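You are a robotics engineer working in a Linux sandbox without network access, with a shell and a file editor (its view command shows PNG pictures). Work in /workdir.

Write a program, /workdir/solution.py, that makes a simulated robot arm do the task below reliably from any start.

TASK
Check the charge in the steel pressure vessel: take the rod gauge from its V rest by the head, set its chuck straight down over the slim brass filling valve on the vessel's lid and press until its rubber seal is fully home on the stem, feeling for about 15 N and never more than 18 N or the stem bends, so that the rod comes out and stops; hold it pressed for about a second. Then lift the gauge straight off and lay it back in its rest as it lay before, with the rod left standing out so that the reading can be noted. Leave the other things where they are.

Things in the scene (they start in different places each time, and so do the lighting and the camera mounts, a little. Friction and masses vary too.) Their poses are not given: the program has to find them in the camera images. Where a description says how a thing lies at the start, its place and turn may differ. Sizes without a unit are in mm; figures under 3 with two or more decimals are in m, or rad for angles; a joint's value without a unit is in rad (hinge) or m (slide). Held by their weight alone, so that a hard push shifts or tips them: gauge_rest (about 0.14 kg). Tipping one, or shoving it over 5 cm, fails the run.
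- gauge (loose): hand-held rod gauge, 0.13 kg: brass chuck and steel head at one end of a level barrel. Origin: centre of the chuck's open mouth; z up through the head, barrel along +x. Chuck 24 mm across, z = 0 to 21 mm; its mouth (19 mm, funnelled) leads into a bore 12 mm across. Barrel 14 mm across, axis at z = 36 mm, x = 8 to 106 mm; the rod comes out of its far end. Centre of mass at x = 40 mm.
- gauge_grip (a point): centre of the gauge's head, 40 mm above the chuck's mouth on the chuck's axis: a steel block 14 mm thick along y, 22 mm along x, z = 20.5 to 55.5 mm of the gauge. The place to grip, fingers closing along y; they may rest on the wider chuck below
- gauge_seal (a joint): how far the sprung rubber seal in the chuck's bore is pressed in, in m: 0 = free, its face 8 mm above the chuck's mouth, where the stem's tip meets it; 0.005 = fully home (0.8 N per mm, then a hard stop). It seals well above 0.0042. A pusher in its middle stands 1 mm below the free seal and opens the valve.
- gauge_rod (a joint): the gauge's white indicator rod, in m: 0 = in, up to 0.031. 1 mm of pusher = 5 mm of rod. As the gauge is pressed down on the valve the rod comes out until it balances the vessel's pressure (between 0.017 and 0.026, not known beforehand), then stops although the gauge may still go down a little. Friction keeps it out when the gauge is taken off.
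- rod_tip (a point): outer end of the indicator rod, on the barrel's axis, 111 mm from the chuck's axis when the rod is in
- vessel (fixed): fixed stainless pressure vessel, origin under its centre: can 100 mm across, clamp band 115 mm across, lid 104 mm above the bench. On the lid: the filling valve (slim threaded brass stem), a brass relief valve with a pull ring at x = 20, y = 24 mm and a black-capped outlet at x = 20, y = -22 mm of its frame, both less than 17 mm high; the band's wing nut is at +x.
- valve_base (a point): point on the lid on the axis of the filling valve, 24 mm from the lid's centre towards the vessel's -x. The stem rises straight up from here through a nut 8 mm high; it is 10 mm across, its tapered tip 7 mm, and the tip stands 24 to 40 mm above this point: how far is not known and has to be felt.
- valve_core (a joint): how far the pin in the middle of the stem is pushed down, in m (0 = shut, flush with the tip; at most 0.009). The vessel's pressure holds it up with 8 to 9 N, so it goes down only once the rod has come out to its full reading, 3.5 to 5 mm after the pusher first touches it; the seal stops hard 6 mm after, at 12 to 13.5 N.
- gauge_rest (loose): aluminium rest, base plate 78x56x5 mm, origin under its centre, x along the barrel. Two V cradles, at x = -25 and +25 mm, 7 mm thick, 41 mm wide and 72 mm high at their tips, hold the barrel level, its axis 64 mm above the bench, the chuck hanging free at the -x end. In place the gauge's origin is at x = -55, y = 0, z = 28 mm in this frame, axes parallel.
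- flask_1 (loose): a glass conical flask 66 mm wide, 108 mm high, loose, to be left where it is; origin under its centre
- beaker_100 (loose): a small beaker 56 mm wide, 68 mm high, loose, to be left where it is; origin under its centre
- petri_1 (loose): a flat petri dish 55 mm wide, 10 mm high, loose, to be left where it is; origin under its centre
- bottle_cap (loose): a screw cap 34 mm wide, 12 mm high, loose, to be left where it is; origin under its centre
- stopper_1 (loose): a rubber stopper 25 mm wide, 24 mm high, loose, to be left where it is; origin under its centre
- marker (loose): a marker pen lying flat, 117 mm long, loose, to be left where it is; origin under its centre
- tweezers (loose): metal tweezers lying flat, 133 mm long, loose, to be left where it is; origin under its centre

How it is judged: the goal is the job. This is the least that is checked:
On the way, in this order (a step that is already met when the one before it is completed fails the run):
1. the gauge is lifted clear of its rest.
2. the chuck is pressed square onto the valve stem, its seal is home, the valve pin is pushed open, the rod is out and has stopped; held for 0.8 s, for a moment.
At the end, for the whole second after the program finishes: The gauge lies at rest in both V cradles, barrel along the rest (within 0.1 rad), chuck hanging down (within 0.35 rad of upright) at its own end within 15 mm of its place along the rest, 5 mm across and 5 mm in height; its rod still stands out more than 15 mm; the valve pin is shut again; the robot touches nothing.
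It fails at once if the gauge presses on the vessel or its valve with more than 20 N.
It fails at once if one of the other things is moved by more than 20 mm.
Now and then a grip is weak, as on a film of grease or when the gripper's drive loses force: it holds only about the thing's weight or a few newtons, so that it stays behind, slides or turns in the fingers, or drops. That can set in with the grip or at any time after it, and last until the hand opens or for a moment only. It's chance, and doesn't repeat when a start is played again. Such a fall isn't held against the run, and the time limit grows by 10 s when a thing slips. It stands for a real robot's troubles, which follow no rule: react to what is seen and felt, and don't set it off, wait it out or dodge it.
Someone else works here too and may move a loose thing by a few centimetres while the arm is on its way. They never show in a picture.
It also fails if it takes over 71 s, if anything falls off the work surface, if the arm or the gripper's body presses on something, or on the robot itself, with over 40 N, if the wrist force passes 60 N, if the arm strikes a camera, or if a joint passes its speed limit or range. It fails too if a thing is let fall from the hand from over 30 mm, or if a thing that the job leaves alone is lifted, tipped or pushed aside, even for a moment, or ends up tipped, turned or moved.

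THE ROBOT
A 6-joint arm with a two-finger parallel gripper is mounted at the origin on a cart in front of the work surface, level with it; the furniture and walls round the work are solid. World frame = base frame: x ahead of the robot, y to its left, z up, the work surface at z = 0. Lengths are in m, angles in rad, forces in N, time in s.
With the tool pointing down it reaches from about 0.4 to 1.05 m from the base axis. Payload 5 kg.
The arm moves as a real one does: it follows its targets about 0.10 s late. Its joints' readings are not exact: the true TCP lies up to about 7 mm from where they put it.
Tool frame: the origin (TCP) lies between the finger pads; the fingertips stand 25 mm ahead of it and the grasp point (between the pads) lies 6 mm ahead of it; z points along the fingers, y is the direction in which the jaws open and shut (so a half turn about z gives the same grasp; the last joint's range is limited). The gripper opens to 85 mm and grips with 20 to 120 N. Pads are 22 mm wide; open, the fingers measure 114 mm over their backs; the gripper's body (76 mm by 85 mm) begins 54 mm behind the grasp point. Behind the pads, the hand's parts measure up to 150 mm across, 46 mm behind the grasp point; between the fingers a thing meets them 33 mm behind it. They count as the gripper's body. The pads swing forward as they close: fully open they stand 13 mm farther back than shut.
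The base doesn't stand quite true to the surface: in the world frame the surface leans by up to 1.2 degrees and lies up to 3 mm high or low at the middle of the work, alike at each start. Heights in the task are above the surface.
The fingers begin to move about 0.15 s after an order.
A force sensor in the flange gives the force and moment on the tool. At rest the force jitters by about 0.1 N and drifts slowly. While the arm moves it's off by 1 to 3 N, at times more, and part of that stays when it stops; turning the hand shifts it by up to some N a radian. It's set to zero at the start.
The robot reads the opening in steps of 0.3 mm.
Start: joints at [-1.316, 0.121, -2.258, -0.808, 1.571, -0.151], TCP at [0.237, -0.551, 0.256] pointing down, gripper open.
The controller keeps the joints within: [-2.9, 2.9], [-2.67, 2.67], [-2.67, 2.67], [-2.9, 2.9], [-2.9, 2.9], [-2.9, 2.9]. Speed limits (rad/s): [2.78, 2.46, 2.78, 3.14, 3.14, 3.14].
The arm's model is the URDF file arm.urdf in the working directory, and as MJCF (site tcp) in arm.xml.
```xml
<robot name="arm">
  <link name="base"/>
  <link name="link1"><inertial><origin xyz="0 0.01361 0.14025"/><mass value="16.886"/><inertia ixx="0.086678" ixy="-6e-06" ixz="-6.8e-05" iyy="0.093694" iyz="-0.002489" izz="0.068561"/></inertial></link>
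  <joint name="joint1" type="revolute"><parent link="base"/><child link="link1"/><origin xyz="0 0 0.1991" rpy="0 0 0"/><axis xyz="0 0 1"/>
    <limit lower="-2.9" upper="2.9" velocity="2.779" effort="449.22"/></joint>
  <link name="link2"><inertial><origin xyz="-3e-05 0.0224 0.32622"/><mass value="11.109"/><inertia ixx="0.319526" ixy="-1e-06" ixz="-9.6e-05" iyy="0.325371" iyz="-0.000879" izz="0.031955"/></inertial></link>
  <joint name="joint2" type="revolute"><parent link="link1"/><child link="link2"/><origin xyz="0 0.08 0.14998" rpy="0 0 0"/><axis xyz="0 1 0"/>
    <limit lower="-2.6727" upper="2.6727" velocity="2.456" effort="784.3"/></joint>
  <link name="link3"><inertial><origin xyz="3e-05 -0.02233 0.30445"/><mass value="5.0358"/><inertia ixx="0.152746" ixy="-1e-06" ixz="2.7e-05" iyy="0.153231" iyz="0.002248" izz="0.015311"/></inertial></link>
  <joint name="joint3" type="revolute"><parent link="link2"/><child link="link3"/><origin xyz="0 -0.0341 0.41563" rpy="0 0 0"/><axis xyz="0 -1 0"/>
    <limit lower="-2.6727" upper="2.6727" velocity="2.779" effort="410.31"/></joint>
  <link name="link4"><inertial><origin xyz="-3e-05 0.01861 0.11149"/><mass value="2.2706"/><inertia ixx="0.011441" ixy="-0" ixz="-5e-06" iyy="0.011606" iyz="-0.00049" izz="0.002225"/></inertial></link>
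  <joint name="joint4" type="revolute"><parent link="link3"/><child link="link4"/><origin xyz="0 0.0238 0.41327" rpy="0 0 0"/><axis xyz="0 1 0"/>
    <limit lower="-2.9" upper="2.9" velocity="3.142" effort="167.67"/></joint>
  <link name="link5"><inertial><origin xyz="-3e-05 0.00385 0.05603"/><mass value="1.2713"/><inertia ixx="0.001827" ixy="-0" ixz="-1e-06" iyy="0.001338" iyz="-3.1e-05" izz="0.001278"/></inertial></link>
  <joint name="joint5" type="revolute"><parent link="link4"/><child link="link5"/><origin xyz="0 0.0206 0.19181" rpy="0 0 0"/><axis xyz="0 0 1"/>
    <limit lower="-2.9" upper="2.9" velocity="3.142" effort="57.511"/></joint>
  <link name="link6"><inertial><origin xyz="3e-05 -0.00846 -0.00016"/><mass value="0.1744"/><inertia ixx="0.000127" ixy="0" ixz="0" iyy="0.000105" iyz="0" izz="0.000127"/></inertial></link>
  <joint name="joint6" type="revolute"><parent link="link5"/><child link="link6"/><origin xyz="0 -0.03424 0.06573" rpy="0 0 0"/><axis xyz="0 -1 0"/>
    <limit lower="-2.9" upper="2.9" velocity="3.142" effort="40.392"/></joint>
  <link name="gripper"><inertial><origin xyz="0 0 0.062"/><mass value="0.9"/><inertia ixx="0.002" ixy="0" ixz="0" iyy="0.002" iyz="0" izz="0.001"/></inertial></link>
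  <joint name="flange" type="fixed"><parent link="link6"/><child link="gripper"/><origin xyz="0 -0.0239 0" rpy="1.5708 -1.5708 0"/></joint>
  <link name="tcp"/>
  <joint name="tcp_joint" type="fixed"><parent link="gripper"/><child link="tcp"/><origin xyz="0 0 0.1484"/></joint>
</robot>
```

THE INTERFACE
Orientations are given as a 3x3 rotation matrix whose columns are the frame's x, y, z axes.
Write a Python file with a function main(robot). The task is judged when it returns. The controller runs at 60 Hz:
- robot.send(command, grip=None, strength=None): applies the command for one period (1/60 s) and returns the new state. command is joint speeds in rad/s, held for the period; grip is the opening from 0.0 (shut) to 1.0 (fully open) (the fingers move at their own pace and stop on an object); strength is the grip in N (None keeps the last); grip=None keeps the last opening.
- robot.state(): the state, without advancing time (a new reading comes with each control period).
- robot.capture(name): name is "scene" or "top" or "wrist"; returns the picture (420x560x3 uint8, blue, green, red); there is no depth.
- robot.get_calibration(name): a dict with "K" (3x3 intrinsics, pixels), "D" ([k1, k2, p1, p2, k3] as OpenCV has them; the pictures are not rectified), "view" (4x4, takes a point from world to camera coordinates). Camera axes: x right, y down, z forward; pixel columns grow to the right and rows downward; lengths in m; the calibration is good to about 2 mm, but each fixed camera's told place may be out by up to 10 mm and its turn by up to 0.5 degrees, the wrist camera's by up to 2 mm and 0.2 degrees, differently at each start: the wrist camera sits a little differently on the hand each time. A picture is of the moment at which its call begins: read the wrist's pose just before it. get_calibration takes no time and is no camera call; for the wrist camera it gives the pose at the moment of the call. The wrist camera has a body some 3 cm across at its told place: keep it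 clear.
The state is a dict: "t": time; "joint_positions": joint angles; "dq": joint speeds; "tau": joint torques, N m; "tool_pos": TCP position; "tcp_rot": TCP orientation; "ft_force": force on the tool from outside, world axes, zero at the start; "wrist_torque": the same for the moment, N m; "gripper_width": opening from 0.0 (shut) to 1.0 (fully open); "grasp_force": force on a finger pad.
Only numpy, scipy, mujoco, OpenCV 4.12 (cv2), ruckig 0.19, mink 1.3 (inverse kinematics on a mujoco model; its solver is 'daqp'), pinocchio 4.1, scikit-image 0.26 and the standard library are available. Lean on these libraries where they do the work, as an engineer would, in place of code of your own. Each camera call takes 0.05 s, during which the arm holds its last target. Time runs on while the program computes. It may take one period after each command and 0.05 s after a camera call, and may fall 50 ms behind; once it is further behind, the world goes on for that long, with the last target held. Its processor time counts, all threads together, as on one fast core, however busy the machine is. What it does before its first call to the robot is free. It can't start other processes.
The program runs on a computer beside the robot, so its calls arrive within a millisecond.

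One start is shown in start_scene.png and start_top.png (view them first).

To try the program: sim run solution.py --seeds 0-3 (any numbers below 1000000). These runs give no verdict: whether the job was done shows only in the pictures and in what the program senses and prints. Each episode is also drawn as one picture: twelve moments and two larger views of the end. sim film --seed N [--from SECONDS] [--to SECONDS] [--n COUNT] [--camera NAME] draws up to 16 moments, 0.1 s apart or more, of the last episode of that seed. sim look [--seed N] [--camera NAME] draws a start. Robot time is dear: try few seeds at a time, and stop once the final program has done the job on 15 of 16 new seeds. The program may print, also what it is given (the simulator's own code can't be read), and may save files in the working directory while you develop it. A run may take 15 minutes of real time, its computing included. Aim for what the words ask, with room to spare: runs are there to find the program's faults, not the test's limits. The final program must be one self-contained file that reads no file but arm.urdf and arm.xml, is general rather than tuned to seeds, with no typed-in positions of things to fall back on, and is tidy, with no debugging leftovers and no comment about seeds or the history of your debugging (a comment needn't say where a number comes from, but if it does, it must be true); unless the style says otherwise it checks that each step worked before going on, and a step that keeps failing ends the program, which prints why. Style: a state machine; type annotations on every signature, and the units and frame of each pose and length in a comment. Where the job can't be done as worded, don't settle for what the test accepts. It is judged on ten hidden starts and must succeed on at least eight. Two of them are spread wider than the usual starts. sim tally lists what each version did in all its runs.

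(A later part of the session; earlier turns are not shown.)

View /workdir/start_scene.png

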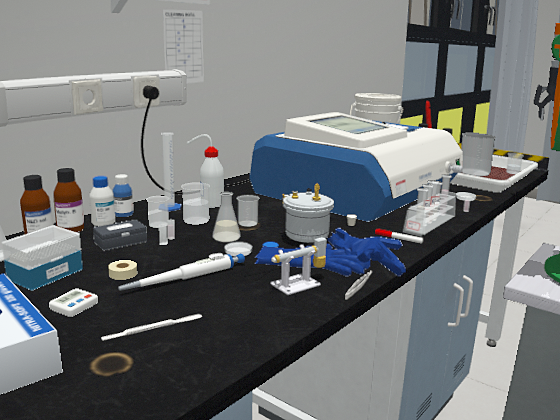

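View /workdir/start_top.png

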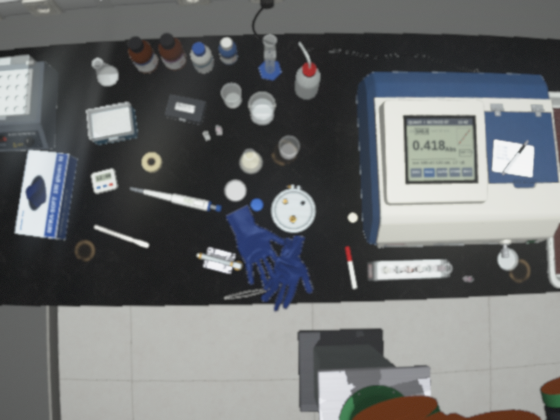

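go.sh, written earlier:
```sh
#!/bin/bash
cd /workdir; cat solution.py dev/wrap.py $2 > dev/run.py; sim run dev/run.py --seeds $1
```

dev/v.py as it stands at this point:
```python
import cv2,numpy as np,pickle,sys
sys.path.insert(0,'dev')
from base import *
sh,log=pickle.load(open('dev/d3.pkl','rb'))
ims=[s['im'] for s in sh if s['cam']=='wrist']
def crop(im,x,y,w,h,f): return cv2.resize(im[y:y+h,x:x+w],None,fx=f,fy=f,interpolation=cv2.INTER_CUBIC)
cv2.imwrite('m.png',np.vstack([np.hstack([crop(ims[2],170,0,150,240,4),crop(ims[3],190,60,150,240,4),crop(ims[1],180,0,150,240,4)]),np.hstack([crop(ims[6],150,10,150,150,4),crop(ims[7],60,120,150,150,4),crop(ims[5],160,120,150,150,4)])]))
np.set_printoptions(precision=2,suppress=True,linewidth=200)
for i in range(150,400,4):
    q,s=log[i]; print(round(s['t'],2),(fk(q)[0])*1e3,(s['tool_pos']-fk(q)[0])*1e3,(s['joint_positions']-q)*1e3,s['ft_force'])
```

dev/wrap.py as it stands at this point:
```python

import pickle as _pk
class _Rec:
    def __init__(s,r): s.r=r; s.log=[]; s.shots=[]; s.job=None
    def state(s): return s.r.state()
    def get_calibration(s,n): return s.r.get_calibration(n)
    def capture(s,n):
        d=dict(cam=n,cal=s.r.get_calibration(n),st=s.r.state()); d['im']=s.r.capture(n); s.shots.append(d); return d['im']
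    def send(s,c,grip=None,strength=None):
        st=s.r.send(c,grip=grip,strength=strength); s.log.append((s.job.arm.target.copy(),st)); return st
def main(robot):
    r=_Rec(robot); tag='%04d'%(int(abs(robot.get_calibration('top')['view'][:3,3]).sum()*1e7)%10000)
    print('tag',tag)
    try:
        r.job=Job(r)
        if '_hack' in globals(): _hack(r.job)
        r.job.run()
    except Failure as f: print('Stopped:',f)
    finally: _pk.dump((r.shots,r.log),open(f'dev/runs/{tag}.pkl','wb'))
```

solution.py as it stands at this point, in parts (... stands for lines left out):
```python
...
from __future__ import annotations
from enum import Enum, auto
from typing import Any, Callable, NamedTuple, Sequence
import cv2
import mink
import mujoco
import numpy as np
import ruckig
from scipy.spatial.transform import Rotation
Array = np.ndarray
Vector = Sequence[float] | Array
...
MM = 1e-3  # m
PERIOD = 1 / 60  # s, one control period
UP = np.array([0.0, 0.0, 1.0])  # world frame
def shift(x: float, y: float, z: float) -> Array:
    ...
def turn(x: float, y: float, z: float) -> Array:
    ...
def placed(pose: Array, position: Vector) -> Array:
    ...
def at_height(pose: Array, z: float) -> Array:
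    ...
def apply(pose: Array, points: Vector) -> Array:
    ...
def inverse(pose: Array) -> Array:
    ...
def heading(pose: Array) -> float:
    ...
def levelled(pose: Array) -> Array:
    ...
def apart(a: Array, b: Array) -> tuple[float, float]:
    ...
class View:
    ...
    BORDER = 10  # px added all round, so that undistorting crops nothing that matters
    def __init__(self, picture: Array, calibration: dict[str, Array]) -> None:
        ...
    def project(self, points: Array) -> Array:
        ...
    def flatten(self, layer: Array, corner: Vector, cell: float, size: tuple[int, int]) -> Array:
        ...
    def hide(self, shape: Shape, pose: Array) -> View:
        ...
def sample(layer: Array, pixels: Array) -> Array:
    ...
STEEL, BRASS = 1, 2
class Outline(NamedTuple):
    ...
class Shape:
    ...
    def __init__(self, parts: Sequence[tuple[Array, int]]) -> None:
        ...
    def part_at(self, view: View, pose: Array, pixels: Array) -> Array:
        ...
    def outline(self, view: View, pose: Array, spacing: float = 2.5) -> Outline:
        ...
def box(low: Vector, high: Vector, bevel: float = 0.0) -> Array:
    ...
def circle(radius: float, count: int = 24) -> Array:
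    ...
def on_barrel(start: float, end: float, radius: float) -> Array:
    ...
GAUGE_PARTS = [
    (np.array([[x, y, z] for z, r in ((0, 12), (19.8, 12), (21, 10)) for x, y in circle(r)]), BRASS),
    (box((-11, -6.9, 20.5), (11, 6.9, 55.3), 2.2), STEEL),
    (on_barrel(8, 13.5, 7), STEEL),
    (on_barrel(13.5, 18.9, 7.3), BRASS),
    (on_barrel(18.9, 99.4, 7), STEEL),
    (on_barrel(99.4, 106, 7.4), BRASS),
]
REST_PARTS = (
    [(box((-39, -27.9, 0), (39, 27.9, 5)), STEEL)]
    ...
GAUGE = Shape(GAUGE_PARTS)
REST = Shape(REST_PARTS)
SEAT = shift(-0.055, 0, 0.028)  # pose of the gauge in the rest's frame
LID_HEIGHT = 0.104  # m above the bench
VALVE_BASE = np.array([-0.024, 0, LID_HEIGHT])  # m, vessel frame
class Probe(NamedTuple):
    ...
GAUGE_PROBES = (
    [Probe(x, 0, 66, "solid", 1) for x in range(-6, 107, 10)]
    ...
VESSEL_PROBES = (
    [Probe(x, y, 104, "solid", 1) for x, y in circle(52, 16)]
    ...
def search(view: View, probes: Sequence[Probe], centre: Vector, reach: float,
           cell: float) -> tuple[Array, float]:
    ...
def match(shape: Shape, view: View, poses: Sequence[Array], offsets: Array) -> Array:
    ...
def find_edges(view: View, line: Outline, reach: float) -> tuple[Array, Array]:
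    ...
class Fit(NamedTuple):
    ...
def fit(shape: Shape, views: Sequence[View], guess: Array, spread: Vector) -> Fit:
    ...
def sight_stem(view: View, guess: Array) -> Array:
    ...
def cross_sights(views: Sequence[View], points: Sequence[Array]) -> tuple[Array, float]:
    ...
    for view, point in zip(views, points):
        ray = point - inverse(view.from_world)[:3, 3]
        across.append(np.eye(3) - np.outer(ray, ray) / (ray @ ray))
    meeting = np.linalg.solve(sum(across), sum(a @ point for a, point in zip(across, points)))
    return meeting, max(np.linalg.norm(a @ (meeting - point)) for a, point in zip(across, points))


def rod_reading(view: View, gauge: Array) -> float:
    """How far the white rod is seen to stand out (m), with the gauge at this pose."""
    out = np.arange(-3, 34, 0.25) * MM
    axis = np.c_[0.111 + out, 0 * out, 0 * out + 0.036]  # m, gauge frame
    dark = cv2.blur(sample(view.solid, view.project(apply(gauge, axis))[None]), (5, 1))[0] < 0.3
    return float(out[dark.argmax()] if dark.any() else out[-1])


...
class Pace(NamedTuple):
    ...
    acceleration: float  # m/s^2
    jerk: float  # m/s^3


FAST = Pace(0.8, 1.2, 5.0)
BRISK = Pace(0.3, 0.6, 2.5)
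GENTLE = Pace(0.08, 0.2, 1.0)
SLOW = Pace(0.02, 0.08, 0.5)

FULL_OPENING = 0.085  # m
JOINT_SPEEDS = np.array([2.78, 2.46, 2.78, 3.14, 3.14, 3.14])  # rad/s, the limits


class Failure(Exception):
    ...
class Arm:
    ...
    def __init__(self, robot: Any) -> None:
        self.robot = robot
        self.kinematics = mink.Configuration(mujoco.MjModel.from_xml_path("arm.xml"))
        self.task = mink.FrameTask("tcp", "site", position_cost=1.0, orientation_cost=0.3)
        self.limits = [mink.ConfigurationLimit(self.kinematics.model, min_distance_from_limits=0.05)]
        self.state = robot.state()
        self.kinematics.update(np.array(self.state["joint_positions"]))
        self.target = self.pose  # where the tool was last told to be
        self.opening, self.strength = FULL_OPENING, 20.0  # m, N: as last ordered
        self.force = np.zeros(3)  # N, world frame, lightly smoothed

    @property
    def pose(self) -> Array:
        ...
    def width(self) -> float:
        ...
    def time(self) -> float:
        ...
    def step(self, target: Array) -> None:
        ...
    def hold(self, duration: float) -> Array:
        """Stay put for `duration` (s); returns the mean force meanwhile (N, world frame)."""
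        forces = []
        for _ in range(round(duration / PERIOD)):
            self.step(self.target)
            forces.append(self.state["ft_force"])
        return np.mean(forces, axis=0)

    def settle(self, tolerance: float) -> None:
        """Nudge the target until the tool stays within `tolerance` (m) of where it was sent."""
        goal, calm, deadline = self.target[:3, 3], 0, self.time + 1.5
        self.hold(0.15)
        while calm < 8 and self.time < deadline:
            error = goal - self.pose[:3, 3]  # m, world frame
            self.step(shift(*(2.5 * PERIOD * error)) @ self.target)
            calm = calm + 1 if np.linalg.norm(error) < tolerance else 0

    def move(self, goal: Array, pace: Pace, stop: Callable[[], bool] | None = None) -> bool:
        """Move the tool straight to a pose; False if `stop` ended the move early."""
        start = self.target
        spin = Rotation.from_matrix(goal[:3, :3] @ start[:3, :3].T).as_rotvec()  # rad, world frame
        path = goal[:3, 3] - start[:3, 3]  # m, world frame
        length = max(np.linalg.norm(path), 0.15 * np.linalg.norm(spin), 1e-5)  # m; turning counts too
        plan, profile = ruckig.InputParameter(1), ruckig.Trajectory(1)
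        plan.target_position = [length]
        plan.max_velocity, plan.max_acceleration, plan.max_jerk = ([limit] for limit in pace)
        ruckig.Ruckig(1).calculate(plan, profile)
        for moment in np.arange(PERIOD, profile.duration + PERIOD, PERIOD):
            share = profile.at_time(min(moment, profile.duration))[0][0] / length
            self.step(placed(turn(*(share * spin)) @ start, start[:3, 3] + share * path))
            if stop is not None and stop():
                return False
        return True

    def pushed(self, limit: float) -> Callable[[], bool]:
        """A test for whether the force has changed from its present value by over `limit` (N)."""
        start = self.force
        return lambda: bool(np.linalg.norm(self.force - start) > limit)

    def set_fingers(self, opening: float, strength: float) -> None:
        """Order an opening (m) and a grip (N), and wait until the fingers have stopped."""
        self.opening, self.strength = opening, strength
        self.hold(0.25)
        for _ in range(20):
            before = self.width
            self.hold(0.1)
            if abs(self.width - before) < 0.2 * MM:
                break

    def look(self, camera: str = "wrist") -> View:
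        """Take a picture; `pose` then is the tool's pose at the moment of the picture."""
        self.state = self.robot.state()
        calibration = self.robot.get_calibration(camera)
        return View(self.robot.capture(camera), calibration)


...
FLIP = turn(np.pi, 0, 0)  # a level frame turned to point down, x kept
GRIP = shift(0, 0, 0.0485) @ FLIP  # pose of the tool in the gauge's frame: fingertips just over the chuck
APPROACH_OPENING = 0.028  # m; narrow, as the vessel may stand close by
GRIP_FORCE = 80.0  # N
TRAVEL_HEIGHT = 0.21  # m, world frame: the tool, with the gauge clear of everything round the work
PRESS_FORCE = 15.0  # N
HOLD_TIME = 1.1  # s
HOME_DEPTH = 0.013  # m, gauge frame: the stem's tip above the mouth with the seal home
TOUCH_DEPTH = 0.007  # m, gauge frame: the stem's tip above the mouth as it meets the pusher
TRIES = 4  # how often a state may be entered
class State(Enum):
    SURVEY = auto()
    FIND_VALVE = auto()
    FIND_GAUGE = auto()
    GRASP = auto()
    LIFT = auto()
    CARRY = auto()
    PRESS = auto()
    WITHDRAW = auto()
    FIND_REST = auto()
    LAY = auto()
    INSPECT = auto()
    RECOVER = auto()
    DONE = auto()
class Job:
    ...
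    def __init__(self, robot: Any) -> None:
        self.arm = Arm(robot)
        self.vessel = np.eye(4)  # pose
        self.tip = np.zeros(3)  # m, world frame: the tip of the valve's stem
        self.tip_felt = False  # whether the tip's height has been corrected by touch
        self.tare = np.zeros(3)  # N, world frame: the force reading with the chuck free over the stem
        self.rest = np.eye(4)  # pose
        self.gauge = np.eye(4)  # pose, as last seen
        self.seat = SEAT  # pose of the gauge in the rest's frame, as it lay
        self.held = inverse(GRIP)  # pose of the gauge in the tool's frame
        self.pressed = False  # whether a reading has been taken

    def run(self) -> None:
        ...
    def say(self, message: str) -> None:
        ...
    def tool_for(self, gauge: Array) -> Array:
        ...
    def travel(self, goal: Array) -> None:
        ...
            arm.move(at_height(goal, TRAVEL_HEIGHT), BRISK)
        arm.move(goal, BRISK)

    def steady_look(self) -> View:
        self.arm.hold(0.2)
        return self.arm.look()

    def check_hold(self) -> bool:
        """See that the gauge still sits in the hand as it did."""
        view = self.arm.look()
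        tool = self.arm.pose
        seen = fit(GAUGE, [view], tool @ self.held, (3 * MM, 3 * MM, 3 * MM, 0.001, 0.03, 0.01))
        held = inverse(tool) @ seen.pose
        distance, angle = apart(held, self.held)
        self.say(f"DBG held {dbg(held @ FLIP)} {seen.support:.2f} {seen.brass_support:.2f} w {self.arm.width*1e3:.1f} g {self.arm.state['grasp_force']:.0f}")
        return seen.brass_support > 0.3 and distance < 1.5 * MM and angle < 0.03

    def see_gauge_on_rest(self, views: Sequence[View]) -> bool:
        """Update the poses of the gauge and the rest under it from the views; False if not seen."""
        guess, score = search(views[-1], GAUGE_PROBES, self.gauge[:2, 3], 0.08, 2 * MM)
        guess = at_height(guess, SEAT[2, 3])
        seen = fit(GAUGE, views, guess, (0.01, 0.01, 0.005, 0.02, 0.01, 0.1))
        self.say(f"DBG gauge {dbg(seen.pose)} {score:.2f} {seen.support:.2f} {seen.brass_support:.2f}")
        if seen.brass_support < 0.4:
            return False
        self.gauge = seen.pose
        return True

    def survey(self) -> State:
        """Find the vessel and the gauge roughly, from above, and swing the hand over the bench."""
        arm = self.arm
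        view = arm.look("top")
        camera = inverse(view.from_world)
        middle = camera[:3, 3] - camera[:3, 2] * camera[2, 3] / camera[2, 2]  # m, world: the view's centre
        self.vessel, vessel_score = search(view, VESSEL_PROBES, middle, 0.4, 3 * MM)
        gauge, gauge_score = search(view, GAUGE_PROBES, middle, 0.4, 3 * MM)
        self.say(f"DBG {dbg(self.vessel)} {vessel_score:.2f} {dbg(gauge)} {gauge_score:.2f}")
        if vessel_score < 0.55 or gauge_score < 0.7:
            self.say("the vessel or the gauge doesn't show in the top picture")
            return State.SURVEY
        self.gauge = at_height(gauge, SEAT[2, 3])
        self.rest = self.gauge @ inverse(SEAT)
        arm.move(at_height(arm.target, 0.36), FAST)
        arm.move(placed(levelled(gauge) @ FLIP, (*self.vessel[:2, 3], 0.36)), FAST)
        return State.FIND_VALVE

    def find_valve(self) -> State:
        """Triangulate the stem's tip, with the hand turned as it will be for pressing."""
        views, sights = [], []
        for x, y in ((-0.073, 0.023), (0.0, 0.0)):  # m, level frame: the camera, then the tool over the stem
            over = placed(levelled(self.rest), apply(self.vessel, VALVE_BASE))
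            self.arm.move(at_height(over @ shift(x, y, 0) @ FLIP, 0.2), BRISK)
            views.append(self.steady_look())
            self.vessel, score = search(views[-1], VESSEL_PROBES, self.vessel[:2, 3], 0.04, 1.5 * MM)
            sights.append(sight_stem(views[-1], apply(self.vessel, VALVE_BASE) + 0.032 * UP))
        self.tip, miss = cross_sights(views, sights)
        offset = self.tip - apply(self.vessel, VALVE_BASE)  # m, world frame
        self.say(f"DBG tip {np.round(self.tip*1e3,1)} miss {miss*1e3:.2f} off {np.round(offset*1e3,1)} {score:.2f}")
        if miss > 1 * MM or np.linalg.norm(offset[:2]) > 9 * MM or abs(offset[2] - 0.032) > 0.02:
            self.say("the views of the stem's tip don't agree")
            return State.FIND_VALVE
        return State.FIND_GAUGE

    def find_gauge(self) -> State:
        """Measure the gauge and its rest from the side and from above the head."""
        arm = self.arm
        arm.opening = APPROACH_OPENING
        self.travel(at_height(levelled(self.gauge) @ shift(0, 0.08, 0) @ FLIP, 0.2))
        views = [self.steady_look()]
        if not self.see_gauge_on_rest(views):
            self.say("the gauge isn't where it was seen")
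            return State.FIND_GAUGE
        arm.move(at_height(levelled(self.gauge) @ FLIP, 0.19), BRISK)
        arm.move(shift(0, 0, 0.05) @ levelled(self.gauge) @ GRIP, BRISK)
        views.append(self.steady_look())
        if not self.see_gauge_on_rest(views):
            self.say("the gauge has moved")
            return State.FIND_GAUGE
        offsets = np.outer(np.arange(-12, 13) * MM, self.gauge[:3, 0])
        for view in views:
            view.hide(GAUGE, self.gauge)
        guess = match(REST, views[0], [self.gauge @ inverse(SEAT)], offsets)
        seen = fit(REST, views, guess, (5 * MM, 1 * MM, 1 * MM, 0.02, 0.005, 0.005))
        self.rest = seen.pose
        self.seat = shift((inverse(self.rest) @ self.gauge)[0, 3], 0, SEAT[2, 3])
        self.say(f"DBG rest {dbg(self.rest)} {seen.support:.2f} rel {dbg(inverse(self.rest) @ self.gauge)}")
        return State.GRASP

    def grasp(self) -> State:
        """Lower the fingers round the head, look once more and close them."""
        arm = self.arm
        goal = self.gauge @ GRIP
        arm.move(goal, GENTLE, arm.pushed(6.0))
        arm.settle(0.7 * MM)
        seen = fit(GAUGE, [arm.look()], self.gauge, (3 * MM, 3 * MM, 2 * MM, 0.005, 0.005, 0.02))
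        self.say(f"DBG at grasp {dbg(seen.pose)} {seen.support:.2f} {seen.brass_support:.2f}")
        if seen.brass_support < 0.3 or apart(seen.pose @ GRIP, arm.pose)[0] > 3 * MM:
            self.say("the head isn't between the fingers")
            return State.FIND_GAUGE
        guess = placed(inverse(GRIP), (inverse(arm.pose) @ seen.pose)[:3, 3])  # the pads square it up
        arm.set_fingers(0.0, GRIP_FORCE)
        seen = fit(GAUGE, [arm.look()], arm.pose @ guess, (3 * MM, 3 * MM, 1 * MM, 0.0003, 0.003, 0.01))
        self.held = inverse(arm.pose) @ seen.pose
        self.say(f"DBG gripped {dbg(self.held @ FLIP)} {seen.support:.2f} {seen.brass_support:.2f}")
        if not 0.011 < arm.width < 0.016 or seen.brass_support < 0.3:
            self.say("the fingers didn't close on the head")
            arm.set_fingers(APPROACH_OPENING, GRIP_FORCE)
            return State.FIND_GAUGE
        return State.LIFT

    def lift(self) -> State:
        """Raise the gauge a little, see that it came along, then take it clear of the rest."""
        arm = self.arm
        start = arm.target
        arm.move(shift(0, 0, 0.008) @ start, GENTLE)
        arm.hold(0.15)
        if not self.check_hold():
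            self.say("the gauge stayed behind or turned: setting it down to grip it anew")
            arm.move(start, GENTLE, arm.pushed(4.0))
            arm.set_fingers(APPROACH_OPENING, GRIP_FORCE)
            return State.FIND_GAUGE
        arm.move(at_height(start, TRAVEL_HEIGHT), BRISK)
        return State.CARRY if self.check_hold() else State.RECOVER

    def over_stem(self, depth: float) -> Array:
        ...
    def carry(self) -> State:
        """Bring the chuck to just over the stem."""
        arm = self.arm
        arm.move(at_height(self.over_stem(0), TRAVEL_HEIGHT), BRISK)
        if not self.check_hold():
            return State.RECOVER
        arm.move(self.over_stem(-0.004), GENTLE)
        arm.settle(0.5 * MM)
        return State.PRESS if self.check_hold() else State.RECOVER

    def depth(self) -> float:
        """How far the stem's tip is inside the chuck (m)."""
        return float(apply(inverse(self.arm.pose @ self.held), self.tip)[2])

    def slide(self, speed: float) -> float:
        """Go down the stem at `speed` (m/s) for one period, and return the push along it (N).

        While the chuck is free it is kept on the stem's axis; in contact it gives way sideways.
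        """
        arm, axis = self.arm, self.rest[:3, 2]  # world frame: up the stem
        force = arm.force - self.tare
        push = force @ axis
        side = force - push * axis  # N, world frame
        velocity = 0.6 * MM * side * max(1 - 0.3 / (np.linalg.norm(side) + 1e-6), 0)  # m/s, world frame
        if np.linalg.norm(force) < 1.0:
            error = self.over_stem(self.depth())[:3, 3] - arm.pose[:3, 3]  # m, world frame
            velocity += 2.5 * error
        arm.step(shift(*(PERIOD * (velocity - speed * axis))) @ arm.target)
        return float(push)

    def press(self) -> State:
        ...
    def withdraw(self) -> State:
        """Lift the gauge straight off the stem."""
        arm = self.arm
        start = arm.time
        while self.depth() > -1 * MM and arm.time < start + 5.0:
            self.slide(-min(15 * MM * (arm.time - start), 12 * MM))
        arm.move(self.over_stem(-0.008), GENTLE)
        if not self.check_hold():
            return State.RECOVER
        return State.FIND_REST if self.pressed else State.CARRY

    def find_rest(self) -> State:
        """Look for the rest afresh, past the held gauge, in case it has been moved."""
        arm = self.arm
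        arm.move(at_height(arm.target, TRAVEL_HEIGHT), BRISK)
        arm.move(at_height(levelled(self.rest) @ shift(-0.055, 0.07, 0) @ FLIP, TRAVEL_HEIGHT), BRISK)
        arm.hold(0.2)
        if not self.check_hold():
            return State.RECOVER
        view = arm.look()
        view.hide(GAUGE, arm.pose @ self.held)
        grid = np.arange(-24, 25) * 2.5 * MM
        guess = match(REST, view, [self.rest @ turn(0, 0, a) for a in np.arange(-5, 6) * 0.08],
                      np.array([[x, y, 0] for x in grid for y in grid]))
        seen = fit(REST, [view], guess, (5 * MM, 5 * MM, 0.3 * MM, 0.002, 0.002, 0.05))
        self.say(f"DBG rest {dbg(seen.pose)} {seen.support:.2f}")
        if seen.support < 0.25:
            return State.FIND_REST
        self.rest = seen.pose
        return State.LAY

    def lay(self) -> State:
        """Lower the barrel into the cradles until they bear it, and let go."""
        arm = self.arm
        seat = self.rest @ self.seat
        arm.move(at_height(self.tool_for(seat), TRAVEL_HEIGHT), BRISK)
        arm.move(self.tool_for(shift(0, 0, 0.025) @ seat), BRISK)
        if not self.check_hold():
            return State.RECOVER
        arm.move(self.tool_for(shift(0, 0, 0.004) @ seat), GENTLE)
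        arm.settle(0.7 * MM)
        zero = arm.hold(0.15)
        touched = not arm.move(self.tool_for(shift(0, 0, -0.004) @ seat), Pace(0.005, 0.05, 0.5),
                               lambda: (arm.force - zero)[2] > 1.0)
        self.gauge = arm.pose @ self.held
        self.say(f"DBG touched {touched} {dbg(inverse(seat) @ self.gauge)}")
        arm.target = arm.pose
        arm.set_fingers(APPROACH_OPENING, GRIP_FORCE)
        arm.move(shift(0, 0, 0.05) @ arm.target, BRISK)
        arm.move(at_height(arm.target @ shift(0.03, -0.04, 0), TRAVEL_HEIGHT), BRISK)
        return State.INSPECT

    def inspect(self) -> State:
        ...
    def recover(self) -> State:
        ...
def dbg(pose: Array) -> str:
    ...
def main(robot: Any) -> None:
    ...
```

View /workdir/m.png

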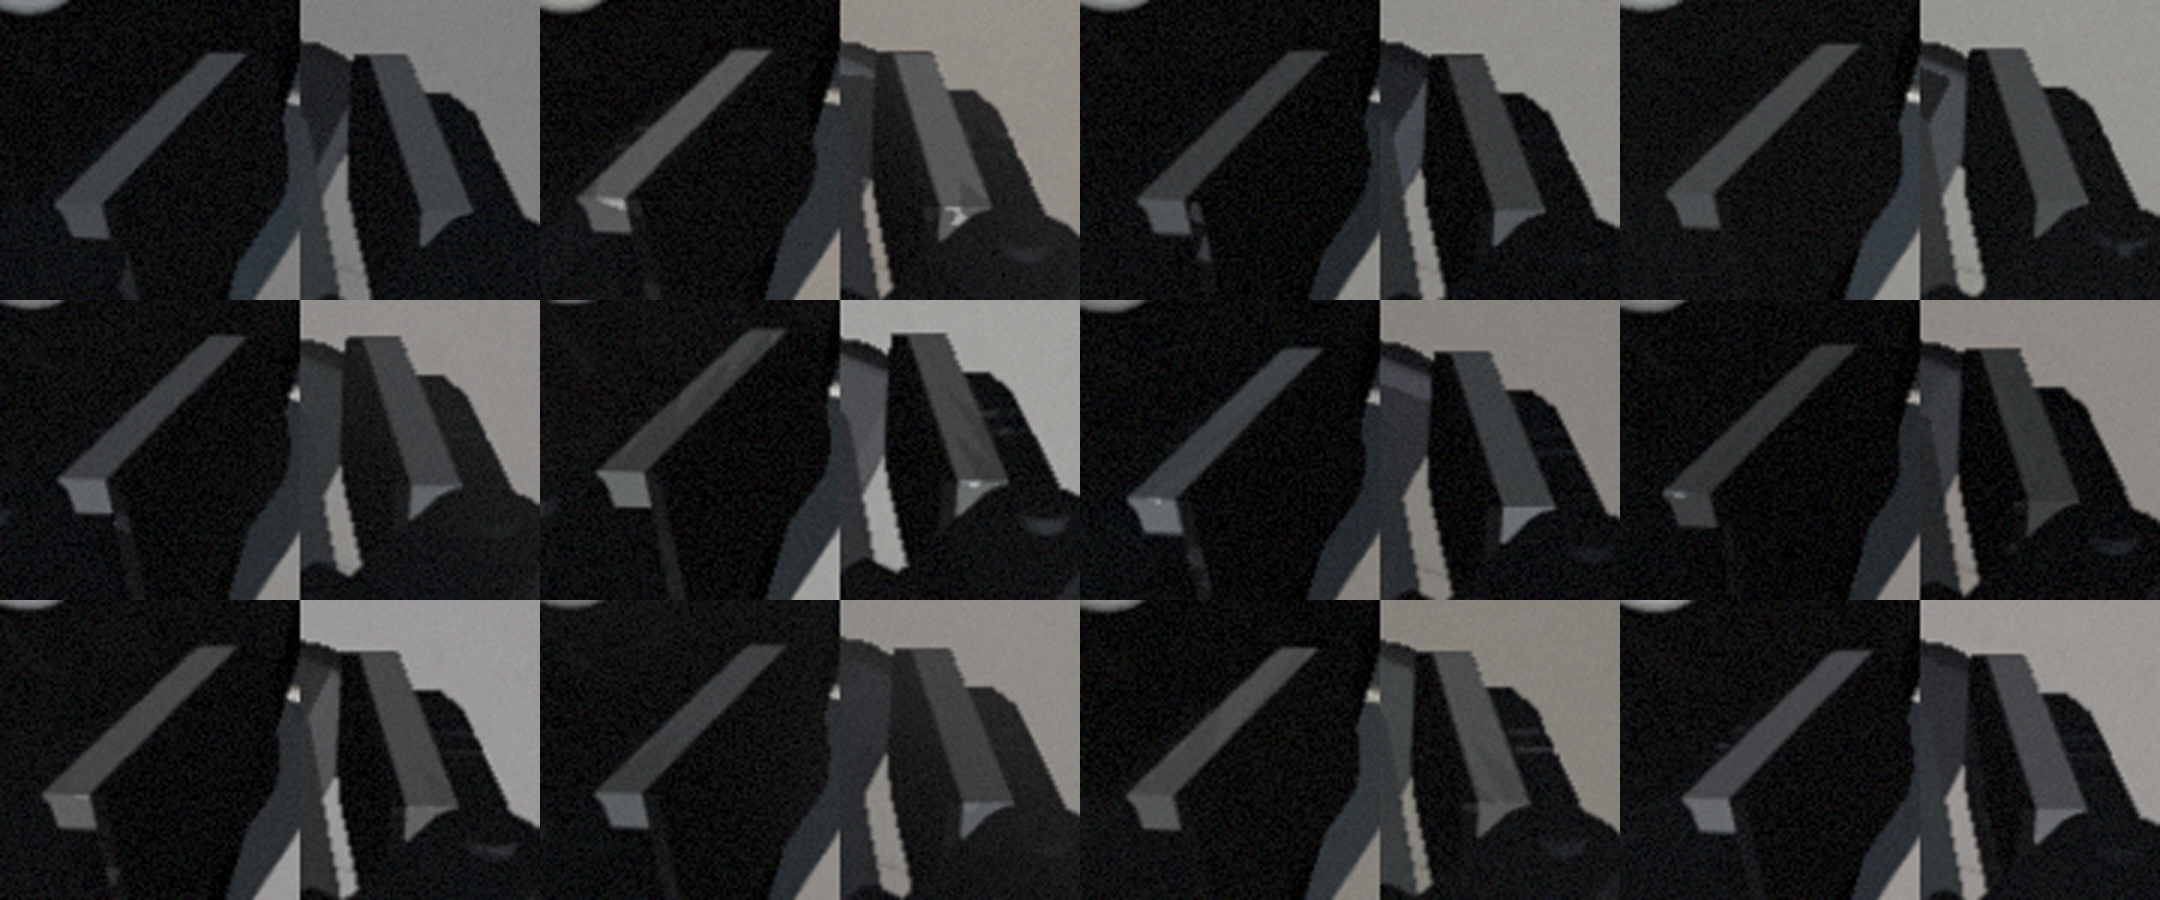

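```bash
cd /workdir; cat > dev/pad.py <<'E'
import sys,pickle,time; sys.path.insert(0,'.')
from solution import *
from scipy.optimize import minimize
np.set_printoptions(precision=2,suppress=True,linewidth=200)
sh,_=pickle.load(open('dev/d3.pkl','rb')); s=sh[2]
tool=shift(*s['st']['tool_pos']); tool[:3,:3]=s['st']['tcp_rot']; cal=dict(s['cal']); cal['view']=cal['view']@tool
Vs=[View(cv2.imread(f'dev/wr/{i}.png'),cal) for i in range(30)]
def edgesof(p):
    yi,yo,zt,ki,ko=p; E=[]
    for sg in(-1,1):
        z=np.linspace(zt-1,zt-30,16); u=(zt-z)/30
        E+=[(np.c_[11+0*z,sg*(yi+ki*u),z],[0,sg,0]),(np.c_[11+0*z,sg*(yo+ko*u),z],[0,-sg,0]),(np.c_[np.full(16,11),sg*np.linspace(yi+.7,yo-.7,16),np.full(16,zt)],[0,0,-2])]
    return np.array([e[0] for e in E])*MM,np.array([e[1] for e in E])[:,None]*.4*MM
def score(L,v,P,N,off):
    f=lambda Q: sample(L,v.project(Q.reshape(1,-1,3)+off[:,None])).reshape(len(off),6,16)
    d=f(P+N)-f(P-N)
    d=np.clip(d,-.5,.5).mean(2); d[:,[1,2,4,5]]=np.abs(d[:,[1,2,4,5]]); return d.sum(1)
def est(L,v,P,N):
    o=np.zeros(3)
    for st,n in((.5,7),(.1,5)):
        g=np.arange(-n,n+1)*st*MM; off=o+np.stack(np.meshgrid(g,g,g),-1).reshape(-1,3); sc=score(L,v,P,N,off); o=off[sc.argmax()]
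    return o,sc.max()
Ls=[np.log(cv2.GaussianBlur(v.pale,(0,0),.7)+20) for v in Vs]
p=np.array([43.5,50,12,0,0.])
for it in range(4):
    P,N=edgesof(p); R=[est(L,v,P,N) for L,v in zip(Ls,Vs)]; O=np.array([r[0] for r in R]); print(p,O.mean(0)*1e3,O.std(0)*1e3,np.mean([r[1] for r in R]))
    p=minimize(lambda p:-sum(score(L,v,*edgesof(p),o[None])[0] for L,v,o in zip(Ls,Vs,O)),p,method='Powell',options=dict(xtol=.01,maxiter=2)).x
for i,r in enumerate(R): print(i,r[0]*1e3,round(float(r[1]),2))
for tag in ('7796','4638','0672','7358','6858','8575'):
    sh,_=pickle.load(open(f'dev/runs/{tag}.pkl','rb'))
    for s in sh[1:3]:
        v=View(s['im'],cal); r=est(np.log(cv2.GaussianBlur(v.pale,(0,0),.7)+20),v,P,N); print(tag,r[0]*1e3,r[1])
E
python dev/pad.py
```

```text
[43.5 50.  12.   0.   0. ] [-0.92 -0.17 -3.47] [0.96 0.89 0.66] 2.0955489
[44.36 49.44 11.96 -0.43  0.05] [-0.9  -0.09 -3.51] [0.85 0.76 0.64] 2.557531
[44.19 49.69 11.94  0.02 -0.15] [-0.99 -0.11 -3.37] [0.83 0.75 0.76] 2.597745
[44.21 49.8  11.92  0.05 -0.25] [-1.02 -0.11 -3.28] [0.81 0.76 0.75] 2.6090767
0 [-1.8  0.8 -3.4] 2.67
1 [-1.5 -1.4 -3.2] 2.56
2 [-2.1  0.3 -3. ] 2.71
3 [-0.7  0.1 -3.9] 2.66
4 [-0.4  0.1 -1.2] 2.5
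5 [ 0.7  0.6 -2.4] 2.63
6 [-1.1  0.5 -4. ] 2.67
7 [-0.8 -0.4 -3.8] 2.7
8 [-1.2 -0.7 -3.5] 2.64
9 [-0.8  0.8 -3.7] 2.31
10 [-1.9 -1.1 -2.4] 2.63
11 [-2.3  0.6 -2.4] 2.7
12 [-0.2 -0.1 -4. ] 2.68
13 [-0.8  1.  -3.7] 2.56
14 [-1.6  0.5 -3. ] 2.43
15 [-0.6 -1.8 -4. ] 2.38
16 [-1.9 -0.4 -4. ] 2.39
17 [ 0.2 -0.6 -4. ] 2.62
18 [-1.8  0.3 -4. ] 2.66
19 [-1.1 -0.9 -3.1] 2.71
20 [-0.7  0.2 -3.9] 2.42
21 [-0.1  0.1 -3.5] 2.67
22 [-1.5  0.4 -2.3] 2.7
23 [-1.4 -0.1 -4. ] 2.58
24 [ 0.7 -1.4 -2.5] 2.66
25 [-1.5 -1.  -3.2] 2.66
26 [-2.  -0.3 -4. ] 2.73
27 [-0.8  1.2 -2. ] 2.64
28 [ 0.2 -0.8 -2.4] 2.68
29 [-1.9  0.3 -4. ] 2.71
7796 [-2.   0.6 -3.4] 2.5852666
7796 [-1.8  0.8 -3.4] 2.719845
4638 [-1.7 -1.4 -3. ] 2.5673785
4638 [-1.6 -1.3 -3.2] 2.580524
0672 [-2.3  0.  -2.8] 2.998842
0672 [-2.1  0.2 -2.1] 2.7753496
7358 [-0.9 -0.1 -3.5] 2.456684
7358 [-0.8  0.  -2.9] 2.6724772
6858 [-0.6 -0.1 -1.3] 2.5007544
6858 [-0.5  0.  -1. ] 2.7533388
8575 [ 0.6  0.4 -2. ] 2.5608892
8575 [ 0.5  0.2 -1.3] 2.3373425
```

```bash
cd /workdir; sed -i 's/np.c_\[11+0\*z/np.c_[10+0*z/g; s/np.full(16,11)/np.full(16,10)/; s/p=np.array(\[43.5,50,12,0,0.\])/p=np.array([44.2,49.7,8.3,0,0.])/; s/for it in range(4)/for it in range(2)/' dev/pad.py; python dev/pad.py | head -14
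python - <<'E'
s=open('solution.py').read()
def rep(a,b,new):
    global s
    i=s.index(a); j=s.index(b,i); s=s[:i]+new+s[j:]
def sub(a,b):
    global s
    assert a in s,a
    s=s.replace(a,b)
rep("    def settle(","    def move(","")
sub('''def rod_reading(''','''def pad_offset(view: View, tool: Array) -> Array:
    """How far the fully open pads appear from where they are (m, tool frame).

    This is the wrist camera's mounting error, found from the grey strips on the pads' sides.
    """
    x, inner, outer, tip = 10.0, 44.2, 49.7, 8.3  # mm, tool frame: the strips' mean place in pictures
    edges, inward = [], []  # mm, tool frame
    for side in (-1, 1):
        edges += [np.linspace((x, side * y, tip - 1), (x, side * y, tip - 30), 16) for y in (inner, outer)]
        edges += [np.linspace((x, side * (inner + 0.7), tip), (x, side * (outer - 0.7), tip), 16)]
        inward += [(0, 0.4 * side, 0), (0, -0.4 * side, 0), (0, 0, -0.8)]
    edges, inward = np.array(edges) * MM, np.array(inward)[:, None] * MM
    light = np.log(cv2.GaussianBlur(view.pale, (0, 0), 0.7) + 20)
    best = np.zeros(3)
    for grid in (np.arange(-6, 7) * 0.5 * MM, np.arange(-5, 6) * 0.1 * MM):
        offsets = best + np.stack(np.meshgrid(grid, grid, grid), -1).reshape(-1, 3)
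        inside, outside = (sample(light, view.project(apply(tool, points.reshape(-1, 3) + offsets[:, None])))
                           for points in (edges + inward, edges - inward))
        contrast = np.clip(inside - outside, -0.5, 0.5).reshape(len(offsets), 6, -1).mean(axis=2)
        # The black rubber borders the inner edges; anything may lie behind the others.
        best = offsets[np.where([1, 0, 0] * 2, contrast, np.abs(contrast)).sum(axis=1).argmax()]
    return best


def rod_reading(''')
sub('''            if stop is not None and stop():
''','''            if stop is not None and stop():
                self.step(placed(self.target, self.pose[:3, 3]))  # take back the target's lead
''')
rep("    def set_fingers(","        self.hold(0.25)",'''    def set_fingers(self, opening: float, strength: float) -> None:
        """Ease the fingers to an opening (m) with a grip (N), and wait until they have stopped."""
        self.strength = strength
        for self.opening in np.linspace(self.width, opening, 25):
            self.step(self.target)
''')
sub('''        self.hold(0.25)
        for _ in range(20):''','''        self.hold(0.1)
        for _ in range(20):''')
sub('''        calibration = self.robot.get_calibration(camera)
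''','''        calibration = dict(self.robot.get_calibration(camera))
        if camera == "wrist":
            calibration["view"] = calibration["view"] @ shift(*(self.pose[:3, :3] @ self.camera_error))
''')
sub('''        self.force = np.zeros(3)  # N, world frame, lightly smoothed
''','''        self.force = np.zeros(3)  # N, world frame, lightly smoothed
        self.camera_error = np.zeros(3)  # m, tool frame: how far off the wrist camera sees things
''')
sub('''        view = arm.look("top")
''','''        arm.camera_error = arm.camera_error + pad_offset(arm.look(), arm.pose)
        self.say(f"DBG cam {np.round(arm.camera_error*1e3,1)}")
        view = arm.look("top")
''')
sub("        arm.settle(0.7 * MM)\n        seen","        arm.hold(0.3)\n        seen")
sub("        arm.settle(0.5 * MM)\n","        arm.hold(0.2)\n")
sub("        arm.settle(0.7 * MM)\n        zero","        arm.hold(0.3)\n        zero")
sub("        arm.target = arm.pose\n","")
sub("            arm.move(start, GENTLE, arm.pushed(4.0))","            arm.move(start, CREEP, arm.pushed(2.0))")
sub('''Pace(0.005, 0.05, 0.5),
                               lambda''','''CREEP,
                               lambda''')
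sub("SLOW = Pace(0.02, 0.08, 0.5)","CREEP = Pace(0.004, 0.05, 0.5)")
sub('''    def slide(self, speed: float) -> float:''','''    def slide(self, speed: float, centred: bool = False) -> float:''')
sub('''        if np.linalg.norm(force) < 1.0:''','''        if centred or np.linalg.norm(force) < 1.0:''')
sub("velocity += 2.5 * error","velocity += 3.5 * error")
sub('''        start = arm.time
        while self.depth() > -1 * MM and arm.time < start + 5.0:
            self.slide(-min(15 * MM * (arm.time - start), 12 * MM))
''','''        self.tip = apply(arm.pose @ self.held, (0, 0, self.depth()))
        deadline = arm.time + 6.0
        while self.depth() > -1 * MM and arm.time < deadline:
            self.slide(-np.interp(self.depth(), (6 * MM, 9 * MM), (14 * MM, 4 * MM)), centred=True)
''')
rep("    def check_hold(","    def see_gauge_on_rest(",'''    def sight_in_hand(self, guess: Array) -> Fit:
        """The gauge's pose in the tool's frame, seen near a guess in that frame."""
        view = self.arm.look()
        tool = self.arm.pose
        seen = fit(GAUGE, [view], tool @ guess, (3 * MM, 3 * MM, 3 * MM, 0.001, 0.03, 0.01))
        return seen._replace(pose=inverse(tool) @ seen.pose)

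    def check_hold(self) -> bool:
        """See that the gauge still sits in the hand as it did."""
        seen = self.sight_in_hand(self.held)
        distance, angle = apart(seen.pose, self.held_as_seen)
        ok = seen.brass_support > 0.3 and distance < 1.5 * MM and angle < 0.03
        if not ok or distance > .7*MM or angle > .015: self.say(f"DBG held {dbg(seen.pose @ FLIP)} {seen.support:.2f} {seen.brass_support:.2f} w {self.arm.width*1e3:.1f} g {self.arm.state['grasp_force']:.0f}")
        return ok

''')
sub('''            return State.FIND_GAUGE
        return State.LIFT''','''            return State.FIND_GAUGE
        self.held_as_seen = self.sight_in_hand(self.held).pose
        return State.LIFT''')
sub('''        self.pressed = False''','''        self.held_as_seen = self.held  # the same by one picture alone, to compare later ones with
        self.pressed = False''')
open('solution.py','w').write(s)
E
dev/go.sh 4-9 | grep -v '  [A-Z_]*$'
```

```text
[44.2 49.7  8.3  0.   0. ] [ 0.03 -0.08  0.2 ] [0.86 0.77 0.95] 2.6165154
[44.22 49.76  8.29  0.05 -0.15] [ 0.04 -0.07  0.2 ] [0.85 0.77 0.95] 2.6228418
0 [-0.7  0.8  0. ] 2.67
1 [-0.5 -1.4  0.5] 2.55
2 [-1.2  0.3  1. ] 2.69
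3 [ 0.4  0.2 -0.5] 2.68
4 [0.5 0.  2.6] 2.49
5 [1.7 0.6 1.3] 2.63
6 [ 0.2  0.8 -1. ] 2.72
7 [ 0.2 -0.4 -0.2] 2.7
8 [ 0.  -0.6 -0.5] 2.67
9 [ 0.2  0.8 -0.1] 2.31
10 [-0.9 -1.1  1.2] 2.63
11 [-1.2  0.6  1. ] 2.7
seed 4: ran (40.33 s, 0.33 s of it while the program computed)
  peaks (forces smoothed over 0.04 s; joint_speed as a share of its limit): {'wrist_N': 14.15, 'joint_speed': 0.67}
  printed:
    tag 6858
      0.0 s  DBG cam [0.6 0.1 2.4]
      0.1 s  DBG [544.5, 151.8, 0.0, 0.0, 0.0, -20.0] 0.86 [472.5, 304.8, 0.0, 0.0, 0.0, 75.0] 0.98
      5.8 s  DBG tip [527.7 154.5 136.9] miss 0.45 off [ 0.2 -3.4 32.9] 0.99
      7.5 s  DBG gauge [474.8, 298.5, 22.6, 0.5, 0.4, 77.4] 0.96 0.79 0.85
      9.8 s  DBG gauge [474.4, 298.5, 23.2, 0.9, 0.5, 77.3] 1.00 0.78 0.84
      9.8 s  DBG rest [485.8, 351.5, -5.5, 0.9, 0.7, 77.3] 0.56 rel [-54.6, -0.0, 28.0, -0.0, -0.3, 0.0]
     11.4 s  DBG at grasp [474.5, 298.4, 23.8, 1.1, 0.6, 77.3] 0.75 0.78
     12.0 s  DBG gripped [-0.4, 0.0, 49.0, 0.0, -0.1, -0.2] 0.61 0.57
     19.6 s  DBG touch at 7.01
     24.7 s  DBG home 13.52 14.6 from 13.2
     25.8 s  DBG depth [-0.11  0.32 13.57] force [ 0.22 -0.4  15.63] max 15.8
     31.2 s  DBG held [-1.2, 0.2, 48.0, 0.0, -1.6, -0.5] 0.76 0.60 w 12.9 g 78
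     31.2 s  DBG rest [485.7, 351.6, -5.5, 0.9, 0.7, 77.5] 0.59
     36.0 s  DBG touched True [0.3, -0.5, 0.8, -0.1, -0.0, 0.0]
     38.9 s  DBG gauge [475.0, 299.1, 23.1, 0.5, 0.2, 77.3] 1.00 0.76 0.88
     38.9 s  DBG final [0.7, -0.5, 0.0, -0.3, -0.5, -0.2] rod 25.0
seed 5: ran (41.54 s, 0.31 s of it while the program computed)
  peaks (forces smoothed over 0.04 s; joint_speed as a share of its limit): {'wrist_N': 14.67, 'joint_speed': 0.82}
  printed:
    tag 8575
      0.0 s  DBG cam [1.8 0.6 1. ]
      0.1 s  DBG [460.9, 504.8, 0.0, 0.0, 0.0, -10.0] 0.87 [505.9, 255.8, 0.0, 0.0, 0.0, 70.0] 0.95
      6.2 s  DBG tip [432.7 507.  137.7] miss 0.23 off [-0.8 -0.9 33.7] 0.97
      7.9 s  DBG gauge [502.9, 254.1, 22.3, -0.1, 0.6, 71.3] 0.96 0.85 0.95
     10.2 s  DBG gauge [502.2, 254.4, 22.6, 0.7, 0.6, 71.2] 0.94 0.83 0.86
     10.2 s  DBG rest [518.6, 303.6, -6.3, 0.8, 0.6, 71.2] 0.41 rel [-52.1, 0.0, 28.4, -0.1, -0.0, -0.0]
     11.8 s  DBG at grasp [502.4, 254.4, 23.1, 0.9, 0.7, 71.2] 0.77 0.71
     12.4 s  DBG gripped [-0.3, -0.1, 49.1, 0.0, -0.1, -0.1] 0.63 0.49
     20.4 s  DBG touch at 7.02
     25.7 s  DBG home 13.50 14.3 from 13.0
     26.8 s  DBG depth [-0.59  0.32 13.56] force [ 0.28 -0.25 15.44] max 15.6
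     32.5 s  DBG rest [518.5, 303.4, -6.3, 0.8, 0.6, 71.5] 0.32
     37.2 s  DBG touched True [0.4, -0.4, 0.7, -0.1, -0.0, -0.0]
     40.1 s  DBG gauge [503.4, 254.2, 22.4, 0.2, 0.3, 71.4] 0.99 0.83 0.92
     40.1 s  DBG final [0.4, -0.9, 0.2, -0.6, -0.3, -0.0] rod 24.8
seed 6: ran (40.78 s, 0.32 s of it while the program computed)
  peaks (forces smoothed over 0.04 s; joint_speed as a share of its limit): {'wrist_N': 14.15, 'joint_speed': 0.63}
  printed:
    tag 0907
      0.0 s  DBG cam [ 0.2  0.7 -0.9]
      0.1 s  DBG [607.5, 161.0, 0.0, 0.0, 0.0, 5.0] 0.84 [448.5, 296.0, 0.0, 0.0, 0.0, 85.0] 0.94
      5.9 s  DBG tip [580.8 162.3 139.2] miss 0.34 off [-0.6 -5.7 35.2] 1.00
      7.7 s  DBG gauge [445.4, 298.0, 23.1, 0.3, 0.6, 84.4] 0.96 0.76 0.99
      9.9 s  DBG gauge [445.2, 297.9, 23.3, 0.7, 0.6, 84.4] 1.00 0.71 0.93
      9.9 s  DBG rest [450.2, 354.7, -5.6, 0.9, 0.6, 84.4] 0.70 rel [-57.4, -0.1, 28.2, -0.2, -0.0, 0.0]
     11.5 s  DBG at grasp [445.4, 297.9, 24.0, 1.0, 0.6, 84.4] 0.65 0.83
     12.2 s  DBG gripped [-0.3, 0.0, 48.8, 0.0, -0.1, -0.2] 0.50 0.59
     19.9 s  DBG touch at 7.09
     25.0 s  DBG home 13.52 14.5 from 13.0
     26.1 s  DBG depth [-0.25  0.29 13.56] force [-0.04  0.58 15.6 ] max 15.6
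     31.8 s  DBG rest [450.1, 354.7, -5.6, 0.9, 0.6, 84.6] 0.75
     36.5 s  DBG touched True [0.4, -0.5, 1.0, -0.1, -0.0, 0.0]
     39.4 s  DBG gauge [445.8, 298.3, 23.4, 0.6, 0.2, 84.5] 1.00 0.72 0.93
     39.4 s  DBG final [0.5, -0.5, 0.4, -0.3, -0.4, -0.1] rod 24.0
seed 7: ran (40.17 s, 0.3 s of it while the program computed)
  peaks (forces smoothed over 0.04 s; joint_speed as a share of its limit): {'wrist_N': 14.81, 'joint_speed': 0.74}
  printed:
    tag 1161
      0.0 s  DBG cam [ 0.2 -0.5 -0.3]
      0.1 s  DBG [525.2, 326.5, 0.0, 0.0, 0.0, -40.0] 0.88 [651.2, 245.5, 0.0, 0.0, 0.0, 105.0] 0.96
      6.0 s  DBG tip [500.5 340.5 130.5] miss 0.33 off [ 4.  -0.5 26.5] 0.96
      7.5 s  DBG gauge [645.1, 245.2, 21.1, 0.4, 0.5, 106.9] 0.96 0.60 0.97
      9.7 s  DBG gauge [645.1, 244.8, 20.9, 0.9, 0.4, 107.0] 1.00 0.59 0.92
      9.7 s  DBG rest [628.4, 297.6, -8.2, 1.0, 0.2, 107.0] 0.99 rel [-55.4, -0.1, 28.9, -0.0, 0.2, -0.0]
     11.3 s  DBG at grasp [645.3, 244.7, 21.5, 1.2, 0.6, 107.0] 0.60 0.90
     11.9 s  DBG gripped [0.0, 0.0, 48.7, 0.0, -0.1, -0.3] 0.45 0.64
     19.8 s  DBG touch at 7.53
     24.6 s  DBG home 13.44 13.8 from 12.5
     25.7 s  DBG depth [-0.05  0.4  13.52] force [-0.03 -0.61 15.5 ] max 15.5
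     31.2 s  DBG rest [628.4, 297.9, -8.3, 1.0, 0.2, 107.2] 0.98
     35.9 s  DBG touched True [-0.1, -0.6, 1.3, -0.1, 0.0, -0.0]
     38.8 s  DBG gauge [646.3, 245.3, 20.6, 0.5, 0.3, 107.3] 1.00 0.59 0.95
     38.8 s  DBG final [-0.3, -1.1, 0.7, -0.5, 0.1, 0.1] rod 22.8
seed 8: ran (40.29 s, 0.29 s of it while the program computed)
  peaks (forces smoothed over 0.04 s; joint_speed as a share of its limit): {'wrist_N': 15.05, 'joint_speed': 0.65}
  printed:
    tag 5132
      0.0 s  DBG cam [-0.1 -0.6 -0.3]
      0.1 s  DBG [618.3, 229.9, 0.0, 0.0, 0.0, 40.0] 0.86 [516.3, 289.9, 0.0, 0.0, 0.0, 85.0] 0.93
      6.0 s  DBG tip [596.8 220.2 126.2] miss 0.24 off [-1.  -1.2 22.2] 0.99
      7.6 s  DBG gauge [512.6, 290.2, 21.9, 0.2, 0.4, 86.2] 0.96 0.82 0.87
      9.8 s  DBG gauge [512.2, 290.2, 22.2, 0.7, 0.4, 86.2] 0.98 0.81 0.86
      9.8 s  DBG rest [515.5, 345.0, -6.5, 0.7, 0.5, 86.2] 0.39 rel [-55.1, -0.0, 28.3, 0.0, -0.2, -0.0]
     11.4 s  DBG at grasp [512.2, 290.2, 22.6, 1.0, 0.5, 86.2] 0.79 0.79
     12.1 s  DBG gripped [-0.2, -0.0, 49.1, 0.0, -0.1, -0.1] 0.64 0.58
     19.9 s  DBG touch at 7.95
     24.7 s  DBG home 13.39 14.5 from 13.2
     25.8 s  DBG depth [ 0.21  0.46 13.45] force [ 0.06  0.06 15.31] max 15.5
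     31.2 s  DBG rest [515.5, 344.9, -6.6, 0.7, 0.5, 86.3] 0.43
     36.0 s  DBG touched True [0.2, -0.6, 0.7, -0.1, -0.0, 0.0]
     38.9 s  DBG gauge [513.4, 290.3, 21.8, 0.4, 0.3, 86.2] 1.00 0.81 0.90
     38.9 s  DBG final [0.2, -1.0, -0.1, -0.4, -0.2, -0.0] rod 32.5
seed 9: ran (41.53 s, 0.38 s of it while the program computed)
  peaks (forces smoothed over 0.04 s; joint_speed as a share of its limit): {'wrist_N': 14.15, 'joint_speed': 0.79}
  printed:
    tag 5897
      0.0 s  DBG cam [ 0.2  0.8 -0.1]
      0.1 s  DBG [415.9, 361.8, 0.0, 0.0, 0.0, 40.0] 0.80 [607.9, 154.8, 0.0, 0.0, 0.0, 110.0] 0.96
      6.0 s  DBG tip [384.2 341.4 138.6] miss 0.30 off [-0.7  0.  34.6] 0.80
      7.9 s  DBG gauge [592.5, 151.0, 22.6, 0.2, 0.3, 111.2] 0.94 0.56 0.97
     10.0 s  DBG gauge [592.5, 150.4, 22.6, 0.9, 0.1, 111.3] 1.00 0.49 0.85
     10.0 s  DBG rest [571.6, 202.6, -5.9, 0.9, -0.1, 111.4] 0.39 rel [-56.2, 0.1, 28.5, -0.0, 0.2, -0.1]
     11.6 s  DBG at grasp [592.6, 150.1, 23.0, 1.2, 0.2, 111.3] 0.54 0.84
     12.3 s  DBG gripped [-0.0, 0.1, 49.0, 0.0, -0.0, -0.3] 0.38 0.58
     20.4 s  DBG touch at 7.70
     25.3 s  DBG home 13.46 14.3 from 12.8
     26.4 s  DBG depth [-0.09  0.55 13.49] force [ 0.31 -0.23 15.36] max 15.5
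     32.0 s  DBG rest [571.5, 202.9, -5.9, 0.9, -0.1, 111.5] 0.23
     32.5 s  DBG rest [571.5, 202.8, -5.9, 0.9, -0.1, 111.5] 0.27
     37.2 s  DBG touched True [-0.2, -0.5, 0.9, -0.1, 0.0, -0.0]
     40.1 s  DBG gauge [593.3, 151.1, 22.3, 0.4, 0.2, 111.5] 0.98 0.56 0.98
     40.1 s  DBG final [0.1, -0.9, 0.3, -0.5, 0.3, 0.1] rod 25.2
seed 4 drawn, picture: /workdir/pics/film_15_4.png
seed 5 drawn, picture: /workdir/pics/film_15_5.png
seed 6 drawn, picture: /workdir/pics/film_15_6.png
seed 7 drawn, picture: /workdir/pics/film_15_7.png
seed 8 drawn, picture: /workdir/pics/film_15_8.png
seed 9 drawn, picture: /workdir/pics/film_15_9.png
6 run
```

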